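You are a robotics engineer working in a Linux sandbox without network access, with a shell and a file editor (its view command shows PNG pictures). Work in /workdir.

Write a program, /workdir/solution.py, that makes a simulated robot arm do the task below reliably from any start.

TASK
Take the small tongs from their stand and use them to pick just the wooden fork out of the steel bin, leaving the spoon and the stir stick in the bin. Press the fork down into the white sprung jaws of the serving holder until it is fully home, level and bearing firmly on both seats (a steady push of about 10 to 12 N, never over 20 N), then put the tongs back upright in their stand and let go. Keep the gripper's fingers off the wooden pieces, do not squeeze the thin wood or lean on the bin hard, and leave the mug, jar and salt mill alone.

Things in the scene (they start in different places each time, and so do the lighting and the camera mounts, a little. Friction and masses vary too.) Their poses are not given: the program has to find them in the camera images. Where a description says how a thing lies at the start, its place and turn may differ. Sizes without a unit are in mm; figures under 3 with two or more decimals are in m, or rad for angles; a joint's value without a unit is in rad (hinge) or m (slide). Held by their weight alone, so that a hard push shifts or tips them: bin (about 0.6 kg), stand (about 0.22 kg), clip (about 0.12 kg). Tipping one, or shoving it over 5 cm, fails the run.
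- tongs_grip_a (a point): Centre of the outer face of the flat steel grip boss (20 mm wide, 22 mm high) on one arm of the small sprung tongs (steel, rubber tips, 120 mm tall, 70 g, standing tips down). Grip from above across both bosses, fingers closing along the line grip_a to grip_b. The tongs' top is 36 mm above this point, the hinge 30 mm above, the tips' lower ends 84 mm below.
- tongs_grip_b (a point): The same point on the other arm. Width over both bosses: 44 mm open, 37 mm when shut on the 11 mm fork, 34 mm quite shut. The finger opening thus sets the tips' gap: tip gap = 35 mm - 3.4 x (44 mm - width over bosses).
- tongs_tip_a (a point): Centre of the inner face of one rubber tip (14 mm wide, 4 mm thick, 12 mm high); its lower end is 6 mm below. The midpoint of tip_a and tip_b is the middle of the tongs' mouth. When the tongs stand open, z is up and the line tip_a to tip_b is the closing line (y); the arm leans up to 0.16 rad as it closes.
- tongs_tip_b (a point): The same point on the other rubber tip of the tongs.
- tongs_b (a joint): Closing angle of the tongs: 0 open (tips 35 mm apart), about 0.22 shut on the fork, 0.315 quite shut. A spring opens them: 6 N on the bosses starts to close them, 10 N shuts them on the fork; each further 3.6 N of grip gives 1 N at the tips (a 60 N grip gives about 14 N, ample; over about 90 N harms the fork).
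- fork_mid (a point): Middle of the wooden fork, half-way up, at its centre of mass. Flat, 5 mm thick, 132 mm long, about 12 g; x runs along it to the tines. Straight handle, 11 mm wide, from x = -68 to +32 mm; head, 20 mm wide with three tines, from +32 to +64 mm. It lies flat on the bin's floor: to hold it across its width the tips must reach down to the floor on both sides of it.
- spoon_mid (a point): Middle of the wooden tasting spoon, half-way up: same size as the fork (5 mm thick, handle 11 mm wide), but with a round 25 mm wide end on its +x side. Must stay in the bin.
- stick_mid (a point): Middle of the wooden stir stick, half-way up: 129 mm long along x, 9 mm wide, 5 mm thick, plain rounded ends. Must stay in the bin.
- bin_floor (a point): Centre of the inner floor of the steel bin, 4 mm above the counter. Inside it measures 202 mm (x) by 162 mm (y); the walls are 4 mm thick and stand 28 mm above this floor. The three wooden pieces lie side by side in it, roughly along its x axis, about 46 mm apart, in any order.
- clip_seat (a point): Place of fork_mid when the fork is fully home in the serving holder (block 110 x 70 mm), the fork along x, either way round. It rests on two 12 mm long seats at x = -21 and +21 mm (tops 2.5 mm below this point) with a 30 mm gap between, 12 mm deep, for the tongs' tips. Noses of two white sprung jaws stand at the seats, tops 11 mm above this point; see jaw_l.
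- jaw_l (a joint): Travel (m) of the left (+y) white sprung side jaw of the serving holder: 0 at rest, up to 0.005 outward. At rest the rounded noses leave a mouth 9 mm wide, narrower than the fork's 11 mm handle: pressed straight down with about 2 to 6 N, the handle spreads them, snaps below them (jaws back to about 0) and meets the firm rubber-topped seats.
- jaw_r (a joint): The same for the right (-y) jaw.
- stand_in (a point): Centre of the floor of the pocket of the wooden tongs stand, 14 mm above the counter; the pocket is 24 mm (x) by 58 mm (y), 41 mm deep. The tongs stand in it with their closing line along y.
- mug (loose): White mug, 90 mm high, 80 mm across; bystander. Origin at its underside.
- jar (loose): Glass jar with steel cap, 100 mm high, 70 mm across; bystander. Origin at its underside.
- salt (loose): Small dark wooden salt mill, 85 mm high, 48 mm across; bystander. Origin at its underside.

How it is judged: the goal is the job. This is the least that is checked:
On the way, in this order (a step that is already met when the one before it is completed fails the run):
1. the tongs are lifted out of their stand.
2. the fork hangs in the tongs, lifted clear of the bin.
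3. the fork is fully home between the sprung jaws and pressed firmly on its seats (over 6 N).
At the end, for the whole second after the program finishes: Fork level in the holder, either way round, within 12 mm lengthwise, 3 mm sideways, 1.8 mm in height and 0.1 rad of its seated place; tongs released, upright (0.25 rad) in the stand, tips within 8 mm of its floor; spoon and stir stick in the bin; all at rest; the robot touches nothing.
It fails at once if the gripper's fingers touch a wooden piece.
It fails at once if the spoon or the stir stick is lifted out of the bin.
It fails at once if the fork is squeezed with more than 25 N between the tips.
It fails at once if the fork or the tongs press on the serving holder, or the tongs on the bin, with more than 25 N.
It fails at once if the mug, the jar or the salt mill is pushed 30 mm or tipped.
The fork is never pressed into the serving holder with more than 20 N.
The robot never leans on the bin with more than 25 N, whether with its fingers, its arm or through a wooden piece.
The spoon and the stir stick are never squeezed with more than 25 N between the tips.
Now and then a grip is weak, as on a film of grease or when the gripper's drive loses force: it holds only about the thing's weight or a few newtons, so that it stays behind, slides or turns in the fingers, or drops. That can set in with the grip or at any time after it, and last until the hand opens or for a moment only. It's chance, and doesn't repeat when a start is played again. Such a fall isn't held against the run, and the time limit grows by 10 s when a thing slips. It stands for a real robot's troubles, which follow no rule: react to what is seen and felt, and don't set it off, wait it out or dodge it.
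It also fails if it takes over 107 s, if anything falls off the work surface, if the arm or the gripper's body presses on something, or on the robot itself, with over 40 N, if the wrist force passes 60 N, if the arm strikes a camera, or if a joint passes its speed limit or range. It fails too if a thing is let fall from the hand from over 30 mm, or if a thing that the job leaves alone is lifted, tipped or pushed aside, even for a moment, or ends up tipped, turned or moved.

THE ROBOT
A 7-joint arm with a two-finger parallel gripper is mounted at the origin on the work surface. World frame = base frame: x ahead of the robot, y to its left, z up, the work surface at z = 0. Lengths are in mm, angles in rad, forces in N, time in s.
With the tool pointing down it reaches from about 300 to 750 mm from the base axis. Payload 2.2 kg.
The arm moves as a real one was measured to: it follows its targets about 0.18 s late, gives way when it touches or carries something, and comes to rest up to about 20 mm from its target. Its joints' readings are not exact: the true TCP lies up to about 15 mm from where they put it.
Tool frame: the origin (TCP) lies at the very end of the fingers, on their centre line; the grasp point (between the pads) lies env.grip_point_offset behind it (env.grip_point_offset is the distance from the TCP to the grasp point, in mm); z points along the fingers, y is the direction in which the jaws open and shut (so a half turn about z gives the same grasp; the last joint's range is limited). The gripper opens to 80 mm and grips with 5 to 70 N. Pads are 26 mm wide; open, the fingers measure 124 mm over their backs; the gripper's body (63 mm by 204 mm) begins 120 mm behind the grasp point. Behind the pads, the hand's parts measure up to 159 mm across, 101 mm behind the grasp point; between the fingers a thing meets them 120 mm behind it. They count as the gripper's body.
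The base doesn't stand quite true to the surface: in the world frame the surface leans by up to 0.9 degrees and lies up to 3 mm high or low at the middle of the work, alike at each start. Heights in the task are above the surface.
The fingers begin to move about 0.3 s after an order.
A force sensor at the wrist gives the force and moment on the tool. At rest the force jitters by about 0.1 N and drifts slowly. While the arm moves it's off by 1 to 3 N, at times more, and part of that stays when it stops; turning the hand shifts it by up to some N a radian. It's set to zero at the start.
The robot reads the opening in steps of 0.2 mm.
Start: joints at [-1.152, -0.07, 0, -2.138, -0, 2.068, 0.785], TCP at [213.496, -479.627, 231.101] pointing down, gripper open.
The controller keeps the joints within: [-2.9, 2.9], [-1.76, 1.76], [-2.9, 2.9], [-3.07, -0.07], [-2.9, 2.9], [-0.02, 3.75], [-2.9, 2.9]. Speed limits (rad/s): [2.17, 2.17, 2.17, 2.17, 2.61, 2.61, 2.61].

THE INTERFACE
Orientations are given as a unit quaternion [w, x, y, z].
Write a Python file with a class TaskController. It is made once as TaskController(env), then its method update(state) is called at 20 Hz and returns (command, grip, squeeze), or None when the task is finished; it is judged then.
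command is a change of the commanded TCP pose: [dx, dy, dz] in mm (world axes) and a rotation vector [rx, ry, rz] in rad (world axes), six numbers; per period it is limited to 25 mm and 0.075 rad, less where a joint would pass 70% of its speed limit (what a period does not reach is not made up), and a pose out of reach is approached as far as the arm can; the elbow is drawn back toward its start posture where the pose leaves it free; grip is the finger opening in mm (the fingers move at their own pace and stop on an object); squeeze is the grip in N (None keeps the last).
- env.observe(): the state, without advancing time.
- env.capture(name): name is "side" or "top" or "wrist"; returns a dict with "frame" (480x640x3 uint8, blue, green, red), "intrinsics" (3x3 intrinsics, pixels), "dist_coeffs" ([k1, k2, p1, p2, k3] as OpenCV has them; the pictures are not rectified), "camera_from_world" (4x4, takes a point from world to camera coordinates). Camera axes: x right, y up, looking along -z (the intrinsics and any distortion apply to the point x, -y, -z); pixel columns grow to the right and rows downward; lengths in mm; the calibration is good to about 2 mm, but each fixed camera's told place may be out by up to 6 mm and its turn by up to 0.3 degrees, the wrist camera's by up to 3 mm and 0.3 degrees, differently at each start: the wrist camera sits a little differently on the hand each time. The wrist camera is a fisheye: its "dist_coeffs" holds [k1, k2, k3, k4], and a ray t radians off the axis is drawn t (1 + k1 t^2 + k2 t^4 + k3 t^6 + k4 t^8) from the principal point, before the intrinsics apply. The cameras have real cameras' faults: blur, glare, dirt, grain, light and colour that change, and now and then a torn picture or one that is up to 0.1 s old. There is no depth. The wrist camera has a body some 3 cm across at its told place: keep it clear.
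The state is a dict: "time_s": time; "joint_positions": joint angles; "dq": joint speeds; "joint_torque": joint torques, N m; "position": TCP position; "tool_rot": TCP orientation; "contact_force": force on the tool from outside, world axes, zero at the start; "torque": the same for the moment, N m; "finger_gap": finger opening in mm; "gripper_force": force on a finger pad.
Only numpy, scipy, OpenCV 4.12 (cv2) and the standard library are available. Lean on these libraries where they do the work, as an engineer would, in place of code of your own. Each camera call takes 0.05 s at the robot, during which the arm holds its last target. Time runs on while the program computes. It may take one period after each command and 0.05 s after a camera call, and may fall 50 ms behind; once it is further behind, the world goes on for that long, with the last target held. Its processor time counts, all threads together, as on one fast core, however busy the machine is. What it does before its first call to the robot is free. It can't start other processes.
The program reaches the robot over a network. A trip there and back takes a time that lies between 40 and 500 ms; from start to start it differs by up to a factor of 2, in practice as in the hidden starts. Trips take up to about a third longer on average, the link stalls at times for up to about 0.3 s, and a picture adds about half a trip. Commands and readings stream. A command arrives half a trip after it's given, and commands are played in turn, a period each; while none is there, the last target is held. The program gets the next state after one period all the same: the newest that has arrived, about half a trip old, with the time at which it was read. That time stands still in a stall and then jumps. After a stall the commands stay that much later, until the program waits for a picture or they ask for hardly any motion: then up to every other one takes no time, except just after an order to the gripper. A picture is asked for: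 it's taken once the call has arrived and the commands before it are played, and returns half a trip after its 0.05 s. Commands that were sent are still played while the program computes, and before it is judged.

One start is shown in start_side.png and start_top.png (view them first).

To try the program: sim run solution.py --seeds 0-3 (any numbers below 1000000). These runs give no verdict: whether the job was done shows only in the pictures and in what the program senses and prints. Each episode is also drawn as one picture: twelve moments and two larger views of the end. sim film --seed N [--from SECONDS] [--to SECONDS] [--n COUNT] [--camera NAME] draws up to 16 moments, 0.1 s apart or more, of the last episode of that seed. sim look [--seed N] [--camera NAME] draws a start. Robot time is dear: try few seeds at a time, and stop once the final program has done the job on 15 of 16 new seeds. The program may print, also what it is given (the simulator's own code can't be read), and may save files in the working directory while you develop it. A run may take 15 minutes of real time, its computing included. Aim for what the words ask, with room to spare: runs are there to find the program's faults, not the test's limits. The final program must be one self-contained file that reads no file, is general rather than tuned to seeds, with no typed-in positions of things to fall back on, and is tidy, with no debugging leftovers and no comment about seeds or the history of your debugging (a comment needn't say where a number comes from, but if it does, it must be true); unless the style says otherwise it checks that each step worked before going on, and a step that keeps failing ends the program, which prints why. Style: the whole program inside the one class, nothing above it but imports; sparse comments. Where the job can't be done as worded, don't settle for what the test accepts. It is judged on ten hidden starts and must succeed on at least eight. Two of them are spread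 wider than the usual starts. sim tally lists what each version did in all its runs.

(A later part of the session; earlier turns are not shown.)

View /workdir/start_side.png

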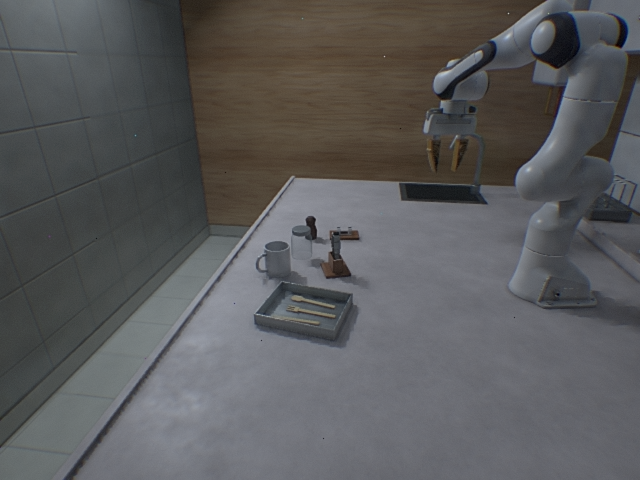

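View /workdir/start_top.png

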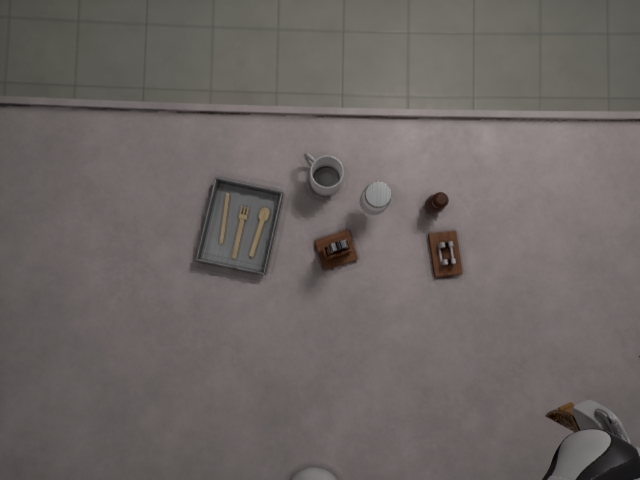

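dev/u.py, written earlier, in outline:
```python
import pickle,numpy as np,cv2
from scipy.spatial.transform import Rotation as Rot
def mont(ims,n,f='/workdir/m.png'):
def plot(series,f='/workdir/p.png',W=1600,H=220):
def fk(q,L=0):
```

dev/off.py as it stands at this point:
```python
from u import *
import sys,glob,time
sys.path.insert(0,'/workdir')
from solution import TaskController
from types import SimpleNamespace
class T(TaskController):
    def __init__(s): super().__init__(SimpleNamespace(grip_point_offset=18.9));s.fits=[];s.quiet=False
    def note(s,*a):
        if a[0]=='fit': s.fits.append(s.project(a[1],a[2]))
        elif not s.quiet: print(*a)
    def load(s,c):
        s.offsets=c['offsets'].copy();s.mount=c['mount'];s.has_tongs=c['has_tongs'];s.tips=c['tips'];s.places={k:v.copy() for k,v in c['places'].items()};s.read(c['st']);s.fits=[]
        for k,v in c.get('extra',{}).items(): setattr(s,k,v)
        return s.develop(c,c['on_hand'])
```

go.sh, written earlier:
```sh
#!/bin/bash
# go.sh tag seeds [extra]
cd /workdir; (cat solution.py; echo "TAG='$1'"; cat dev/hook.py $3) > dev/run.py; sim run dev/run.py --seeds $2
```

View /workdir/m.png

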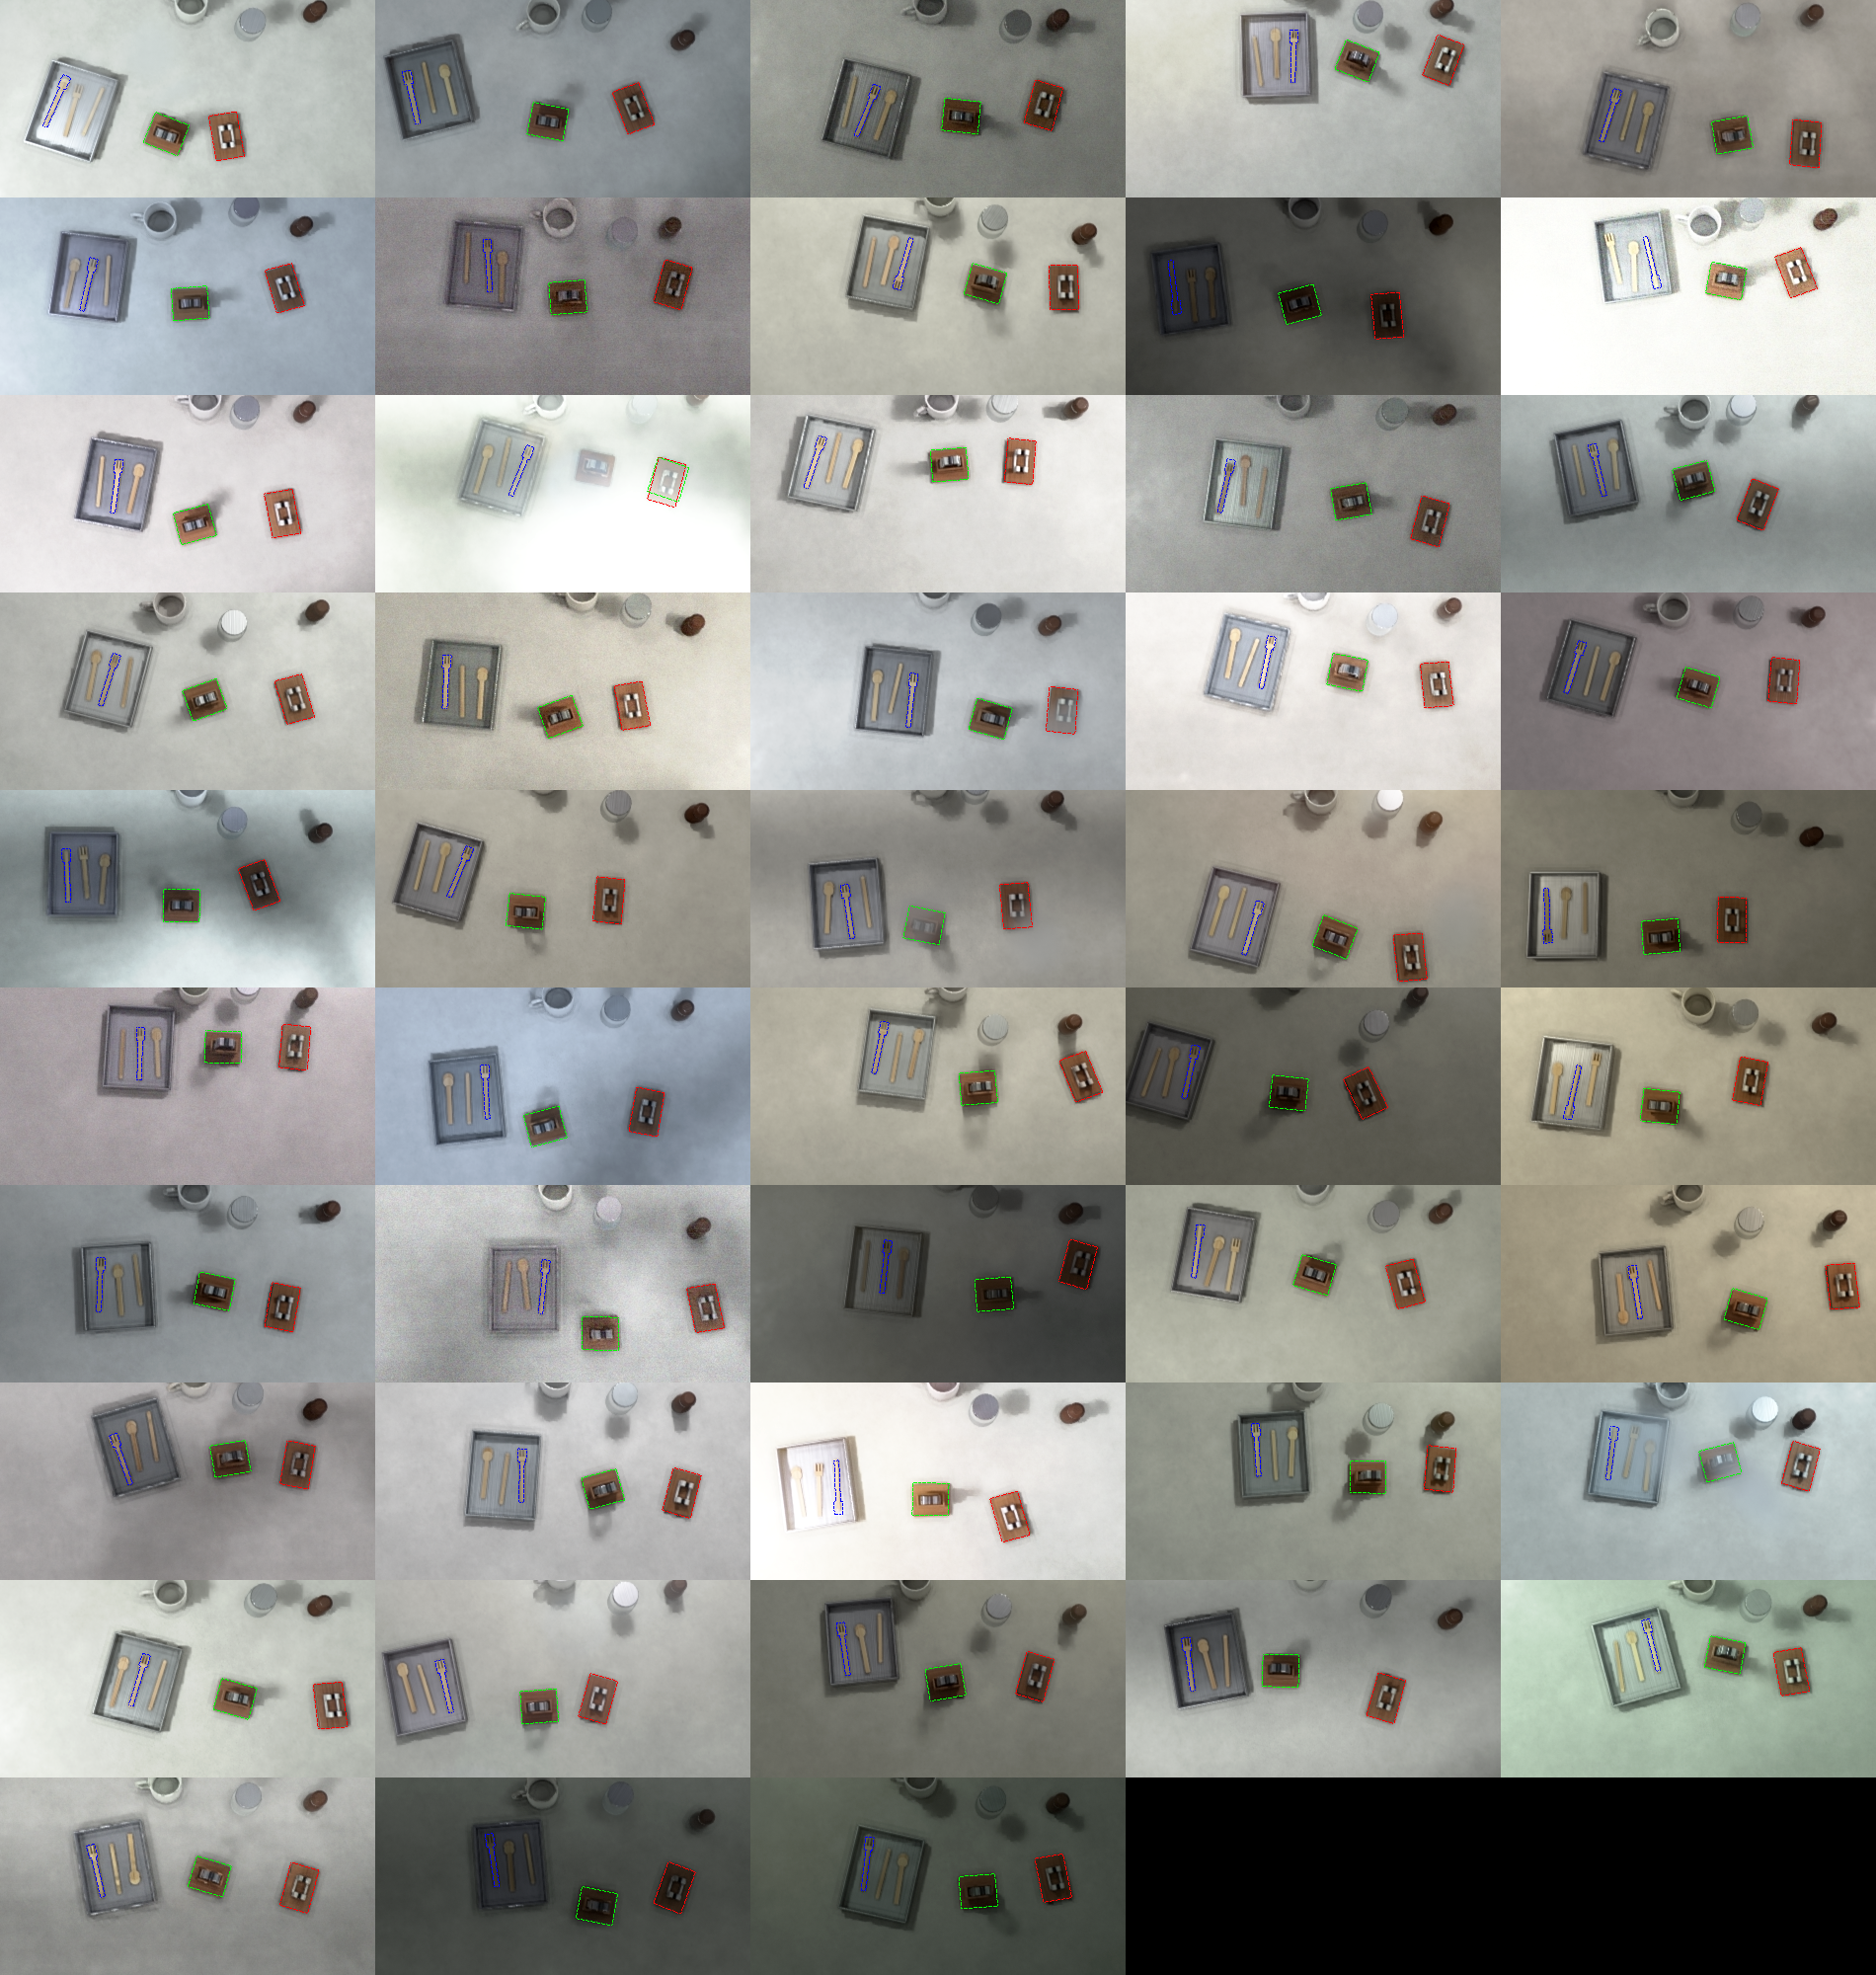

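```bash
cd /workdir; cat > dev/show.py <<'E'
from u import *
import sys,glob,os
f=sorted(glob.glob('/workdir/data/%s*.pkl'%sys.argv[1]),key=os.path.getmtime)[-1]
log,pics,notes=pickle.load(open(f,'rb'));print(f);print('\n'.join(notes))
a,b=(int(x) for x in sys.argv[2:4]) if len(sys.argv)>3 else (2,99)
ims=[]
for i,c in list(enumerate(pics))[a:b]:
    im=np.uint8(np.clip(c['frame']*(220/np.percentile(c['frame'],99)),0,255))
    if c['on_hand']: im=cv2.resize(im[80:380,160:480],None,fx=1.5,fy=1.5,interpolation=cv2.INTER_CUBIC);tr=lambda q:(q-[160,80]+.5)*1.5
    else: im=cv2.resize(im,(480,450));tr=lambda q:q*[.75,450/480]
    for k,U in enumerate(c.get('fits',[])):
        for q in U: cv2.circle(im,np.int32(tr(q)),1,[(0,0,255),(0,255,0),(255,0,0)][k%3],-1)
    cv2.putText(im,'#%d %.1f'%(i,c['st']['time_s']),(5,20),0,.6,(0,0,255),2);ims.append(im)
mont(ims,4)
t=np.array([l[0]['time_s'] for l in log]);A=lambda k:np.array([l[k] for l in log])
plot([('z',t,np.c_[A(1)[:,2],A(2)[:,2]].clip(0,200)),('err',t,A(3)[:,:3].clip(-5,5)),('rerr',t,(A(3)[:,3:]*57.3).clip(-2,2)),('F,push',t,np.c_[A(4),A(5)]),('gap',t,np.c_[[l[0]['finger_gap'] for l in log],A(6)].clip(30,50)),('gripF',t,[l[0]['gripper_force'] for l in log]),('bias',t,A(7)[:,:3])],W=1900,H=200)
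E
time dev/go.sh a 1; cd dev; python3 show.py a_
```

View /workdir/m.png

View /workdir/p.png

```text
seed 1: ran (73.18 s, 0.42 s of it while the program computed)
  peaks (forces smoothed over 0.04 s; joint_speed as a share of its limit): {'wrist_N': 10.07, 'joint_speed': 0.4}
  printed:
    data/a_156170.pkl
seed 1 drawn, picture: /workdir/pics/film_4_1.png
1 run
/workdir/data/a_156170.pkl
  0.2 #0 mount [-0.9  -2.89 -0.24] 0.76
  0.5 #1 top holder [ 522.   -187.      0.      0.36] 0.90
  0.5 #1 top stand [486.    23.     0.    -0.18] 0.90
  0.5 #1 top fork [543.   356.     0.     0.27] 0.87
  4.7 #2 search holder [ 524.   -209.      0.      0.36] 0.90
  4.7 #2 locate holder [ 524.39 -208.09   -0.1     0.36] 0.97 [  2.39 -21.09  -0.1    0.  ]
  4.7 #2 offsets [ 0.   -0.06  0.    0.05 -0.    0.01 -0.  ] [ 524.45 -208.12   -0.03    0.36]
  6.9 #3 locate holder [ 525.73 -204.14   -0.77    0.37] 0.96 [ 1.29  3.98 -0.75  0.01]
  6.9 #3 offsets [ 0.1   2.82 -6.09  3.74 21.96  3.36 -0.93] [ 528.72 -205.24    0.28    0.35]
 11.7 #4 search fork [555.   344.     0.     0.18] 0.87
 11.7 #4 locate fork [554.98 344.36   1.83   0.21] 0.97 [ 11.98 -11.64   1.83  -0.06]
 11.7 #4 offsets [ 0.1   3.63 -6.16  3.21 21.94  3.37 -0.97] [554.47 344.04   0.85   0.21]
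 13.9 #5 locate fork [553.32 344.3    0.24   0.22] 0.99 [-1.15  0.27 -0.61  0.  ]
 13.9 #5 offsets [ 0.47  3.24 -4.05  2.34 25.14  1.13 -1.79] [551.07 345.68   0.52   0.22]
 17.3 #6 search stand [492.    13.     0.    -0.18] 0.54
 17.3 #6 locate stand [493.04  12.22  -2.85  -0.18] 1.00 [  7.04 -10.78  -2.85  -0.  ]
 17.3 #6 offsets [ 0.46  2.85 -3.89  3.33 25.14  1.1  -1.68] [493.85  12.34  -1.76  -0.18]
 20.1 #7 locate stand [492.84  12.64  -2.84  -0.18] 0.97 [-1.02  0.31 -1.08  0.  ]
 20.1 #7 offsets [ 0.66  2.29 -5.81  3.41 25.5  -0.91 -1.98] [492.59  11.75  -1.56  -0.18]
 22.8 #8 locate stand [492.08  11.88  -3.06  -0.19] 0.99 [-0.51  0.14 -1.5  -0.01]
 22.8 #8 offsets [ 0.85  1.85 -6.14  3.34 25.7  -1.99 -2.46] [492.1   11.74  -1.82  -0.19]
 32.0 #12 locate fork [551.5  344.96   2.39   0.22] 0.89 [-0.23  0.61  1.06 -0.  ]
 32.0 #12 offsets [ 1.    3.85 -5.19  4.53 25.96 -2.39 -6.43] [550.83 345.61   1.27   0.22]
 35.1 #12 floor 66.41
 45.4 #17 locate holder [ 526.56 -202.51   -0.37    0.35] 0.87 [-0.57  0.08  0.51  0.  ]
 45.4 #17 offsets [ 0.21  2.93 -5.63  3.81 25.77 -2.44 -6.62] [ 526.14 -203.14   -0.16    0.35]
 47.0 #18 locate holder [ 526.56 -202.93    0.05    0.35] 0.84 [0.42 0.2  0.21 0.  ]
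 47.0 #18 offsets [ 0.09  3.3  -6.02  3.81 25.61 -2.67 -7.15] [ 526.2  -203.2    -0.31    0.35]
 49.7 #18 noses 88.80
 55.0 #19 seat 88.31
 63.0 #23 locate stand [491.8   11.49  -4.02  -0.17] 0.92 [-0.04  0.12 -1.65  0.01]
 63.0 #23 offsets [ 0.07  3.24 -5.99  4.27 25.56 -3.44 -8.35] [492.07  11.39  -2.62  -0.17]
 68.0 #23 pocket 80.02

real	1m8.344s
user	0m0.031s
sys	0m0.012s
```

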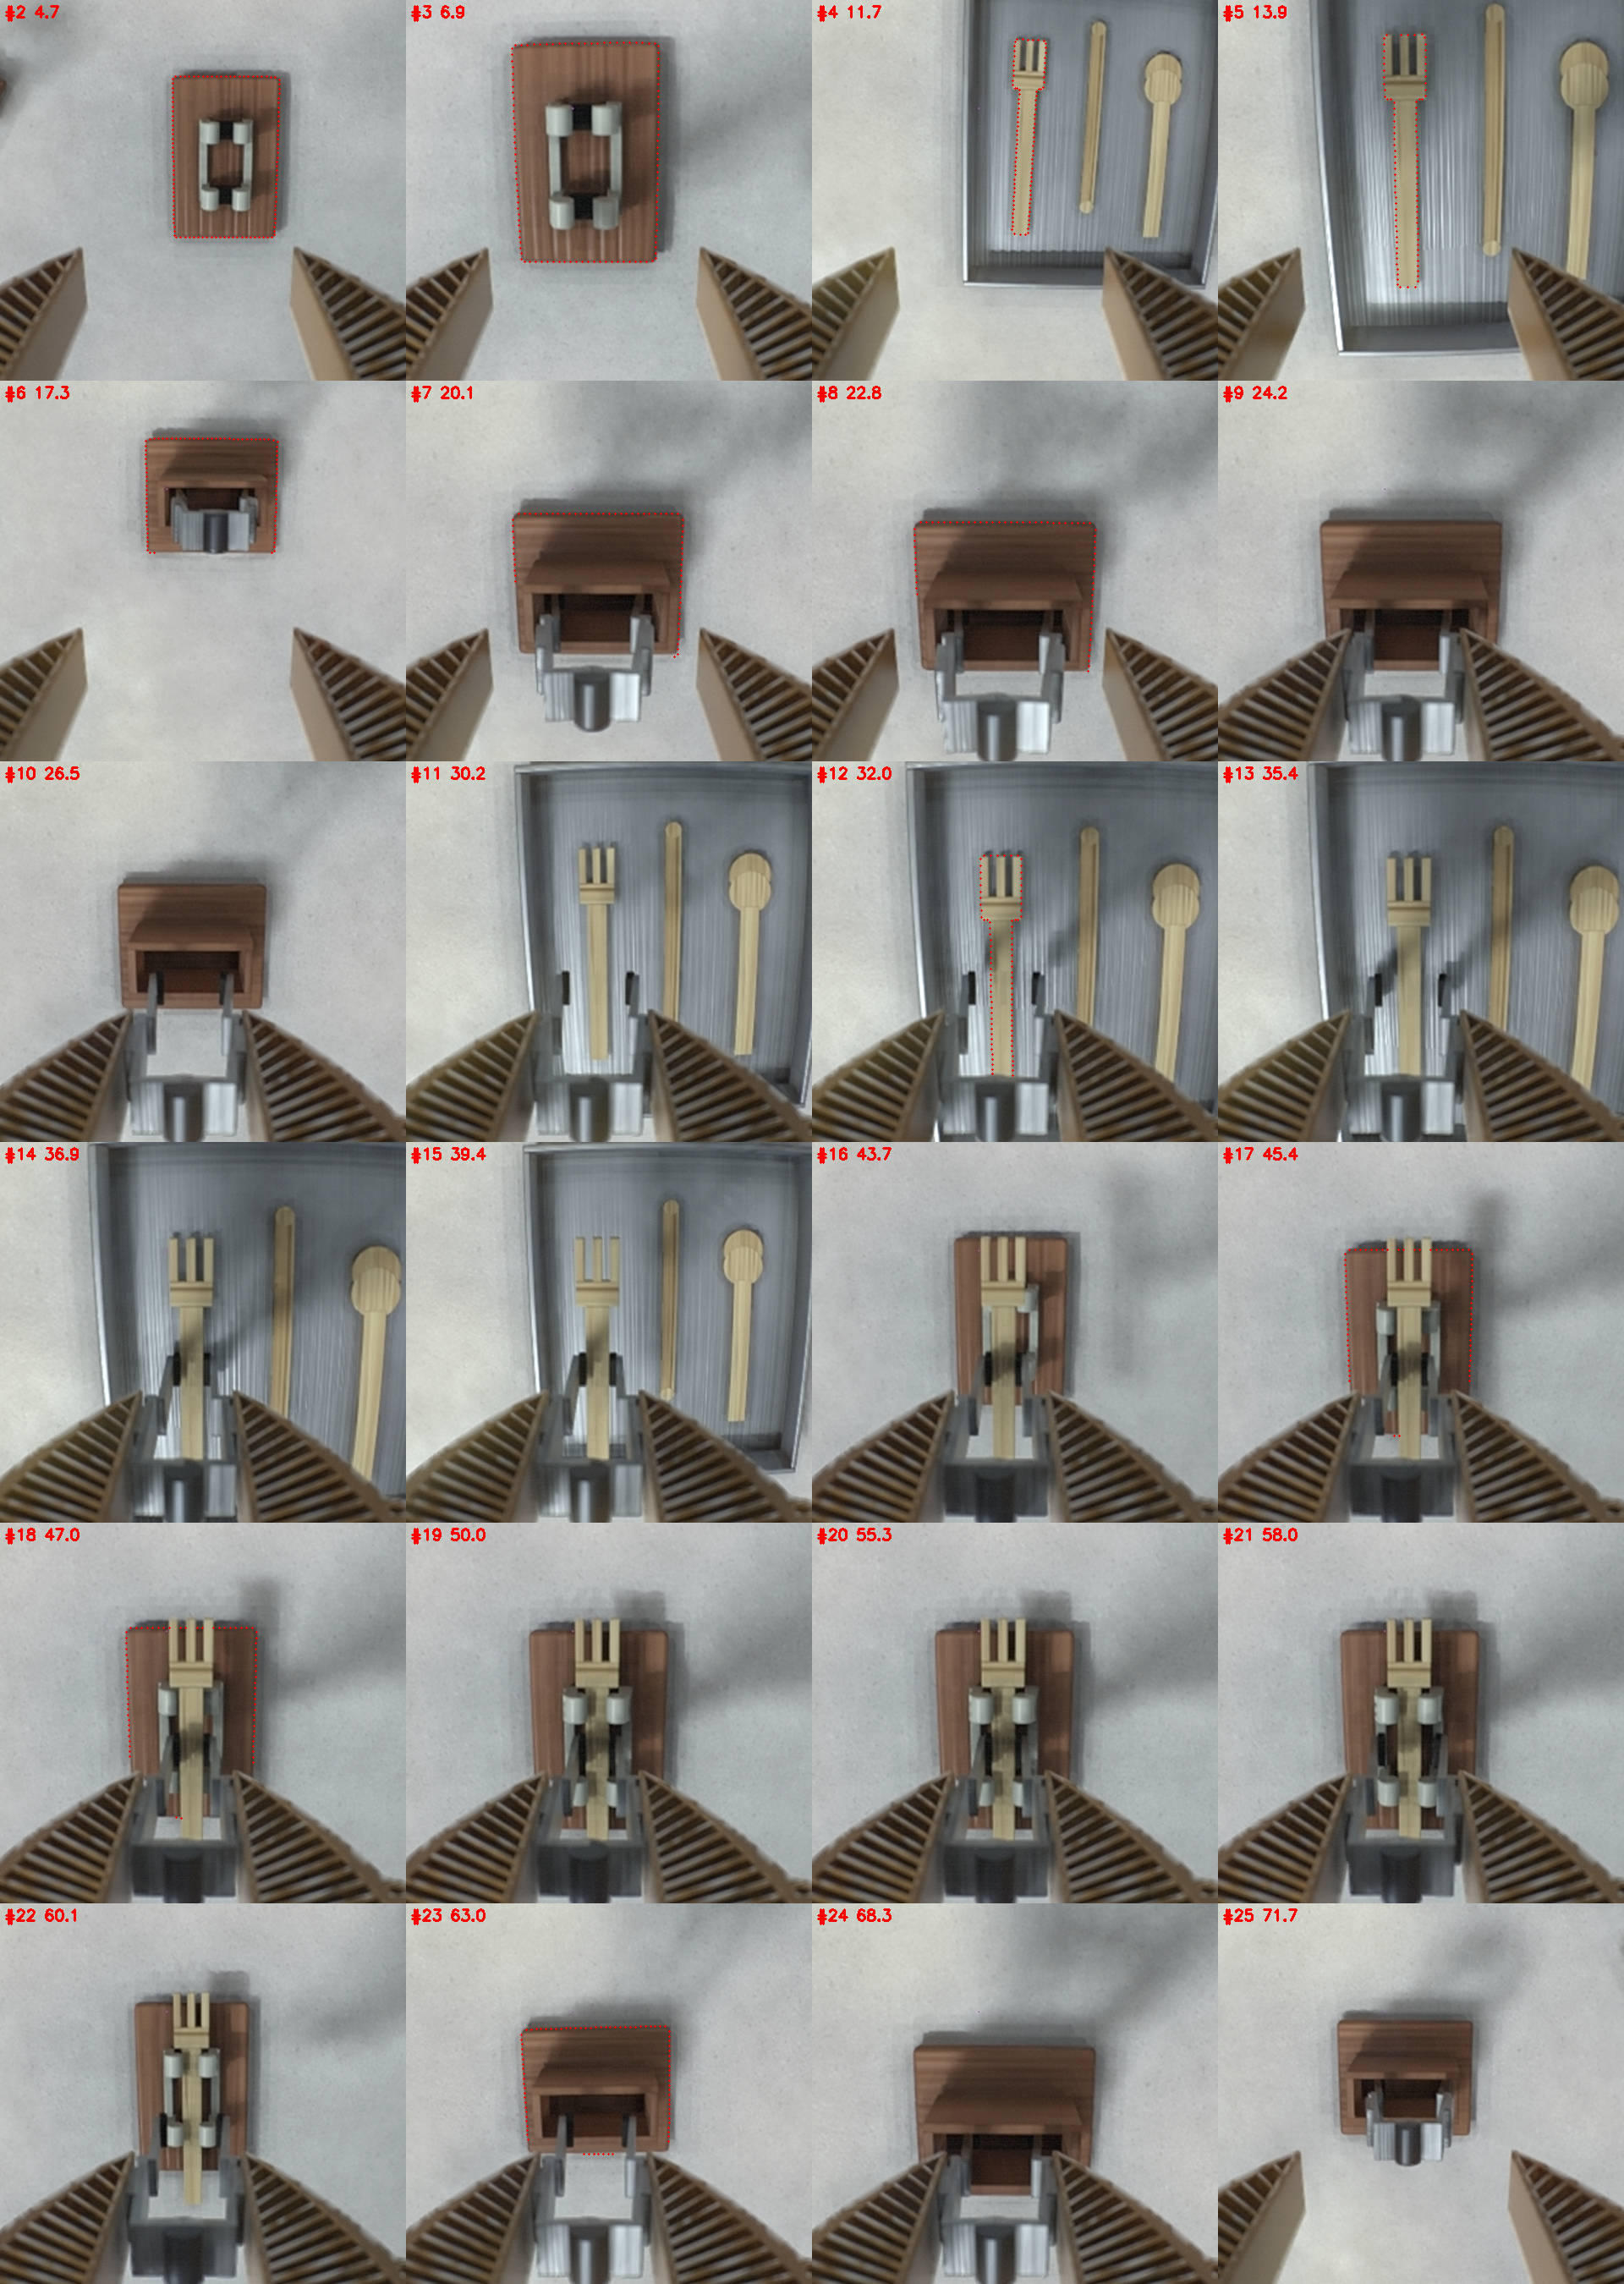

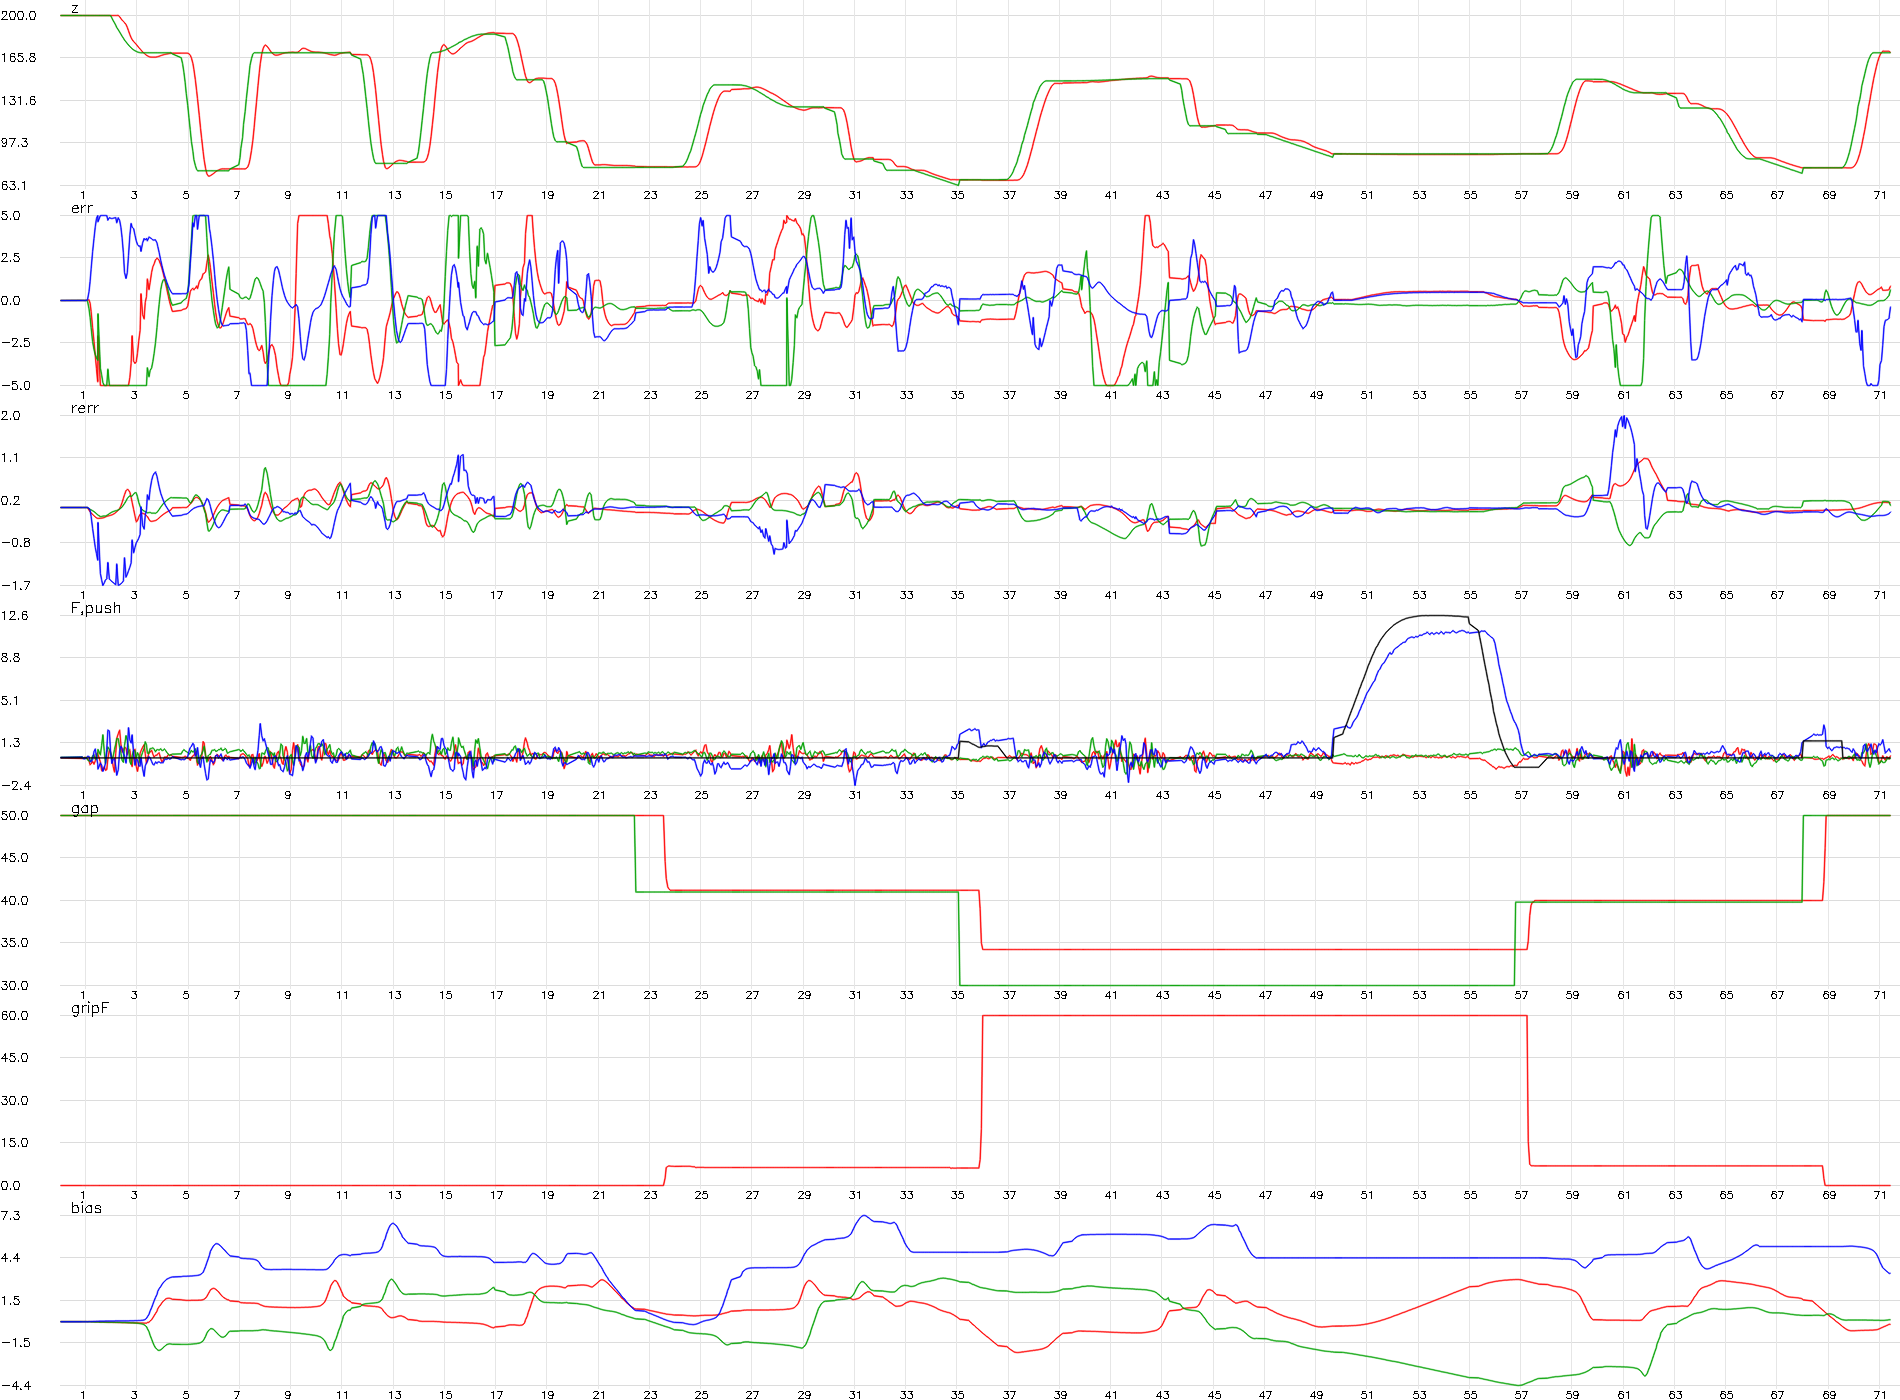

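```bash
cd /workdir/dev; cat > g4.py <<'E'
from off import *
log,pics,notes=pickle.load(open(glob.glob('../data/a_*')[0],'rb'));s=T();ims=[]
for i in (10,11,16,22,23,25):
    v=s.load(pics[i]);z=zoom(pics[i],309,310 if i<25 else 230,80,5,2.2)
    ims.append(z)
mont(ims,2)
E
python3 g4.py
```

View /workdir/m.png

View /workdir/pics/film_4_1.png

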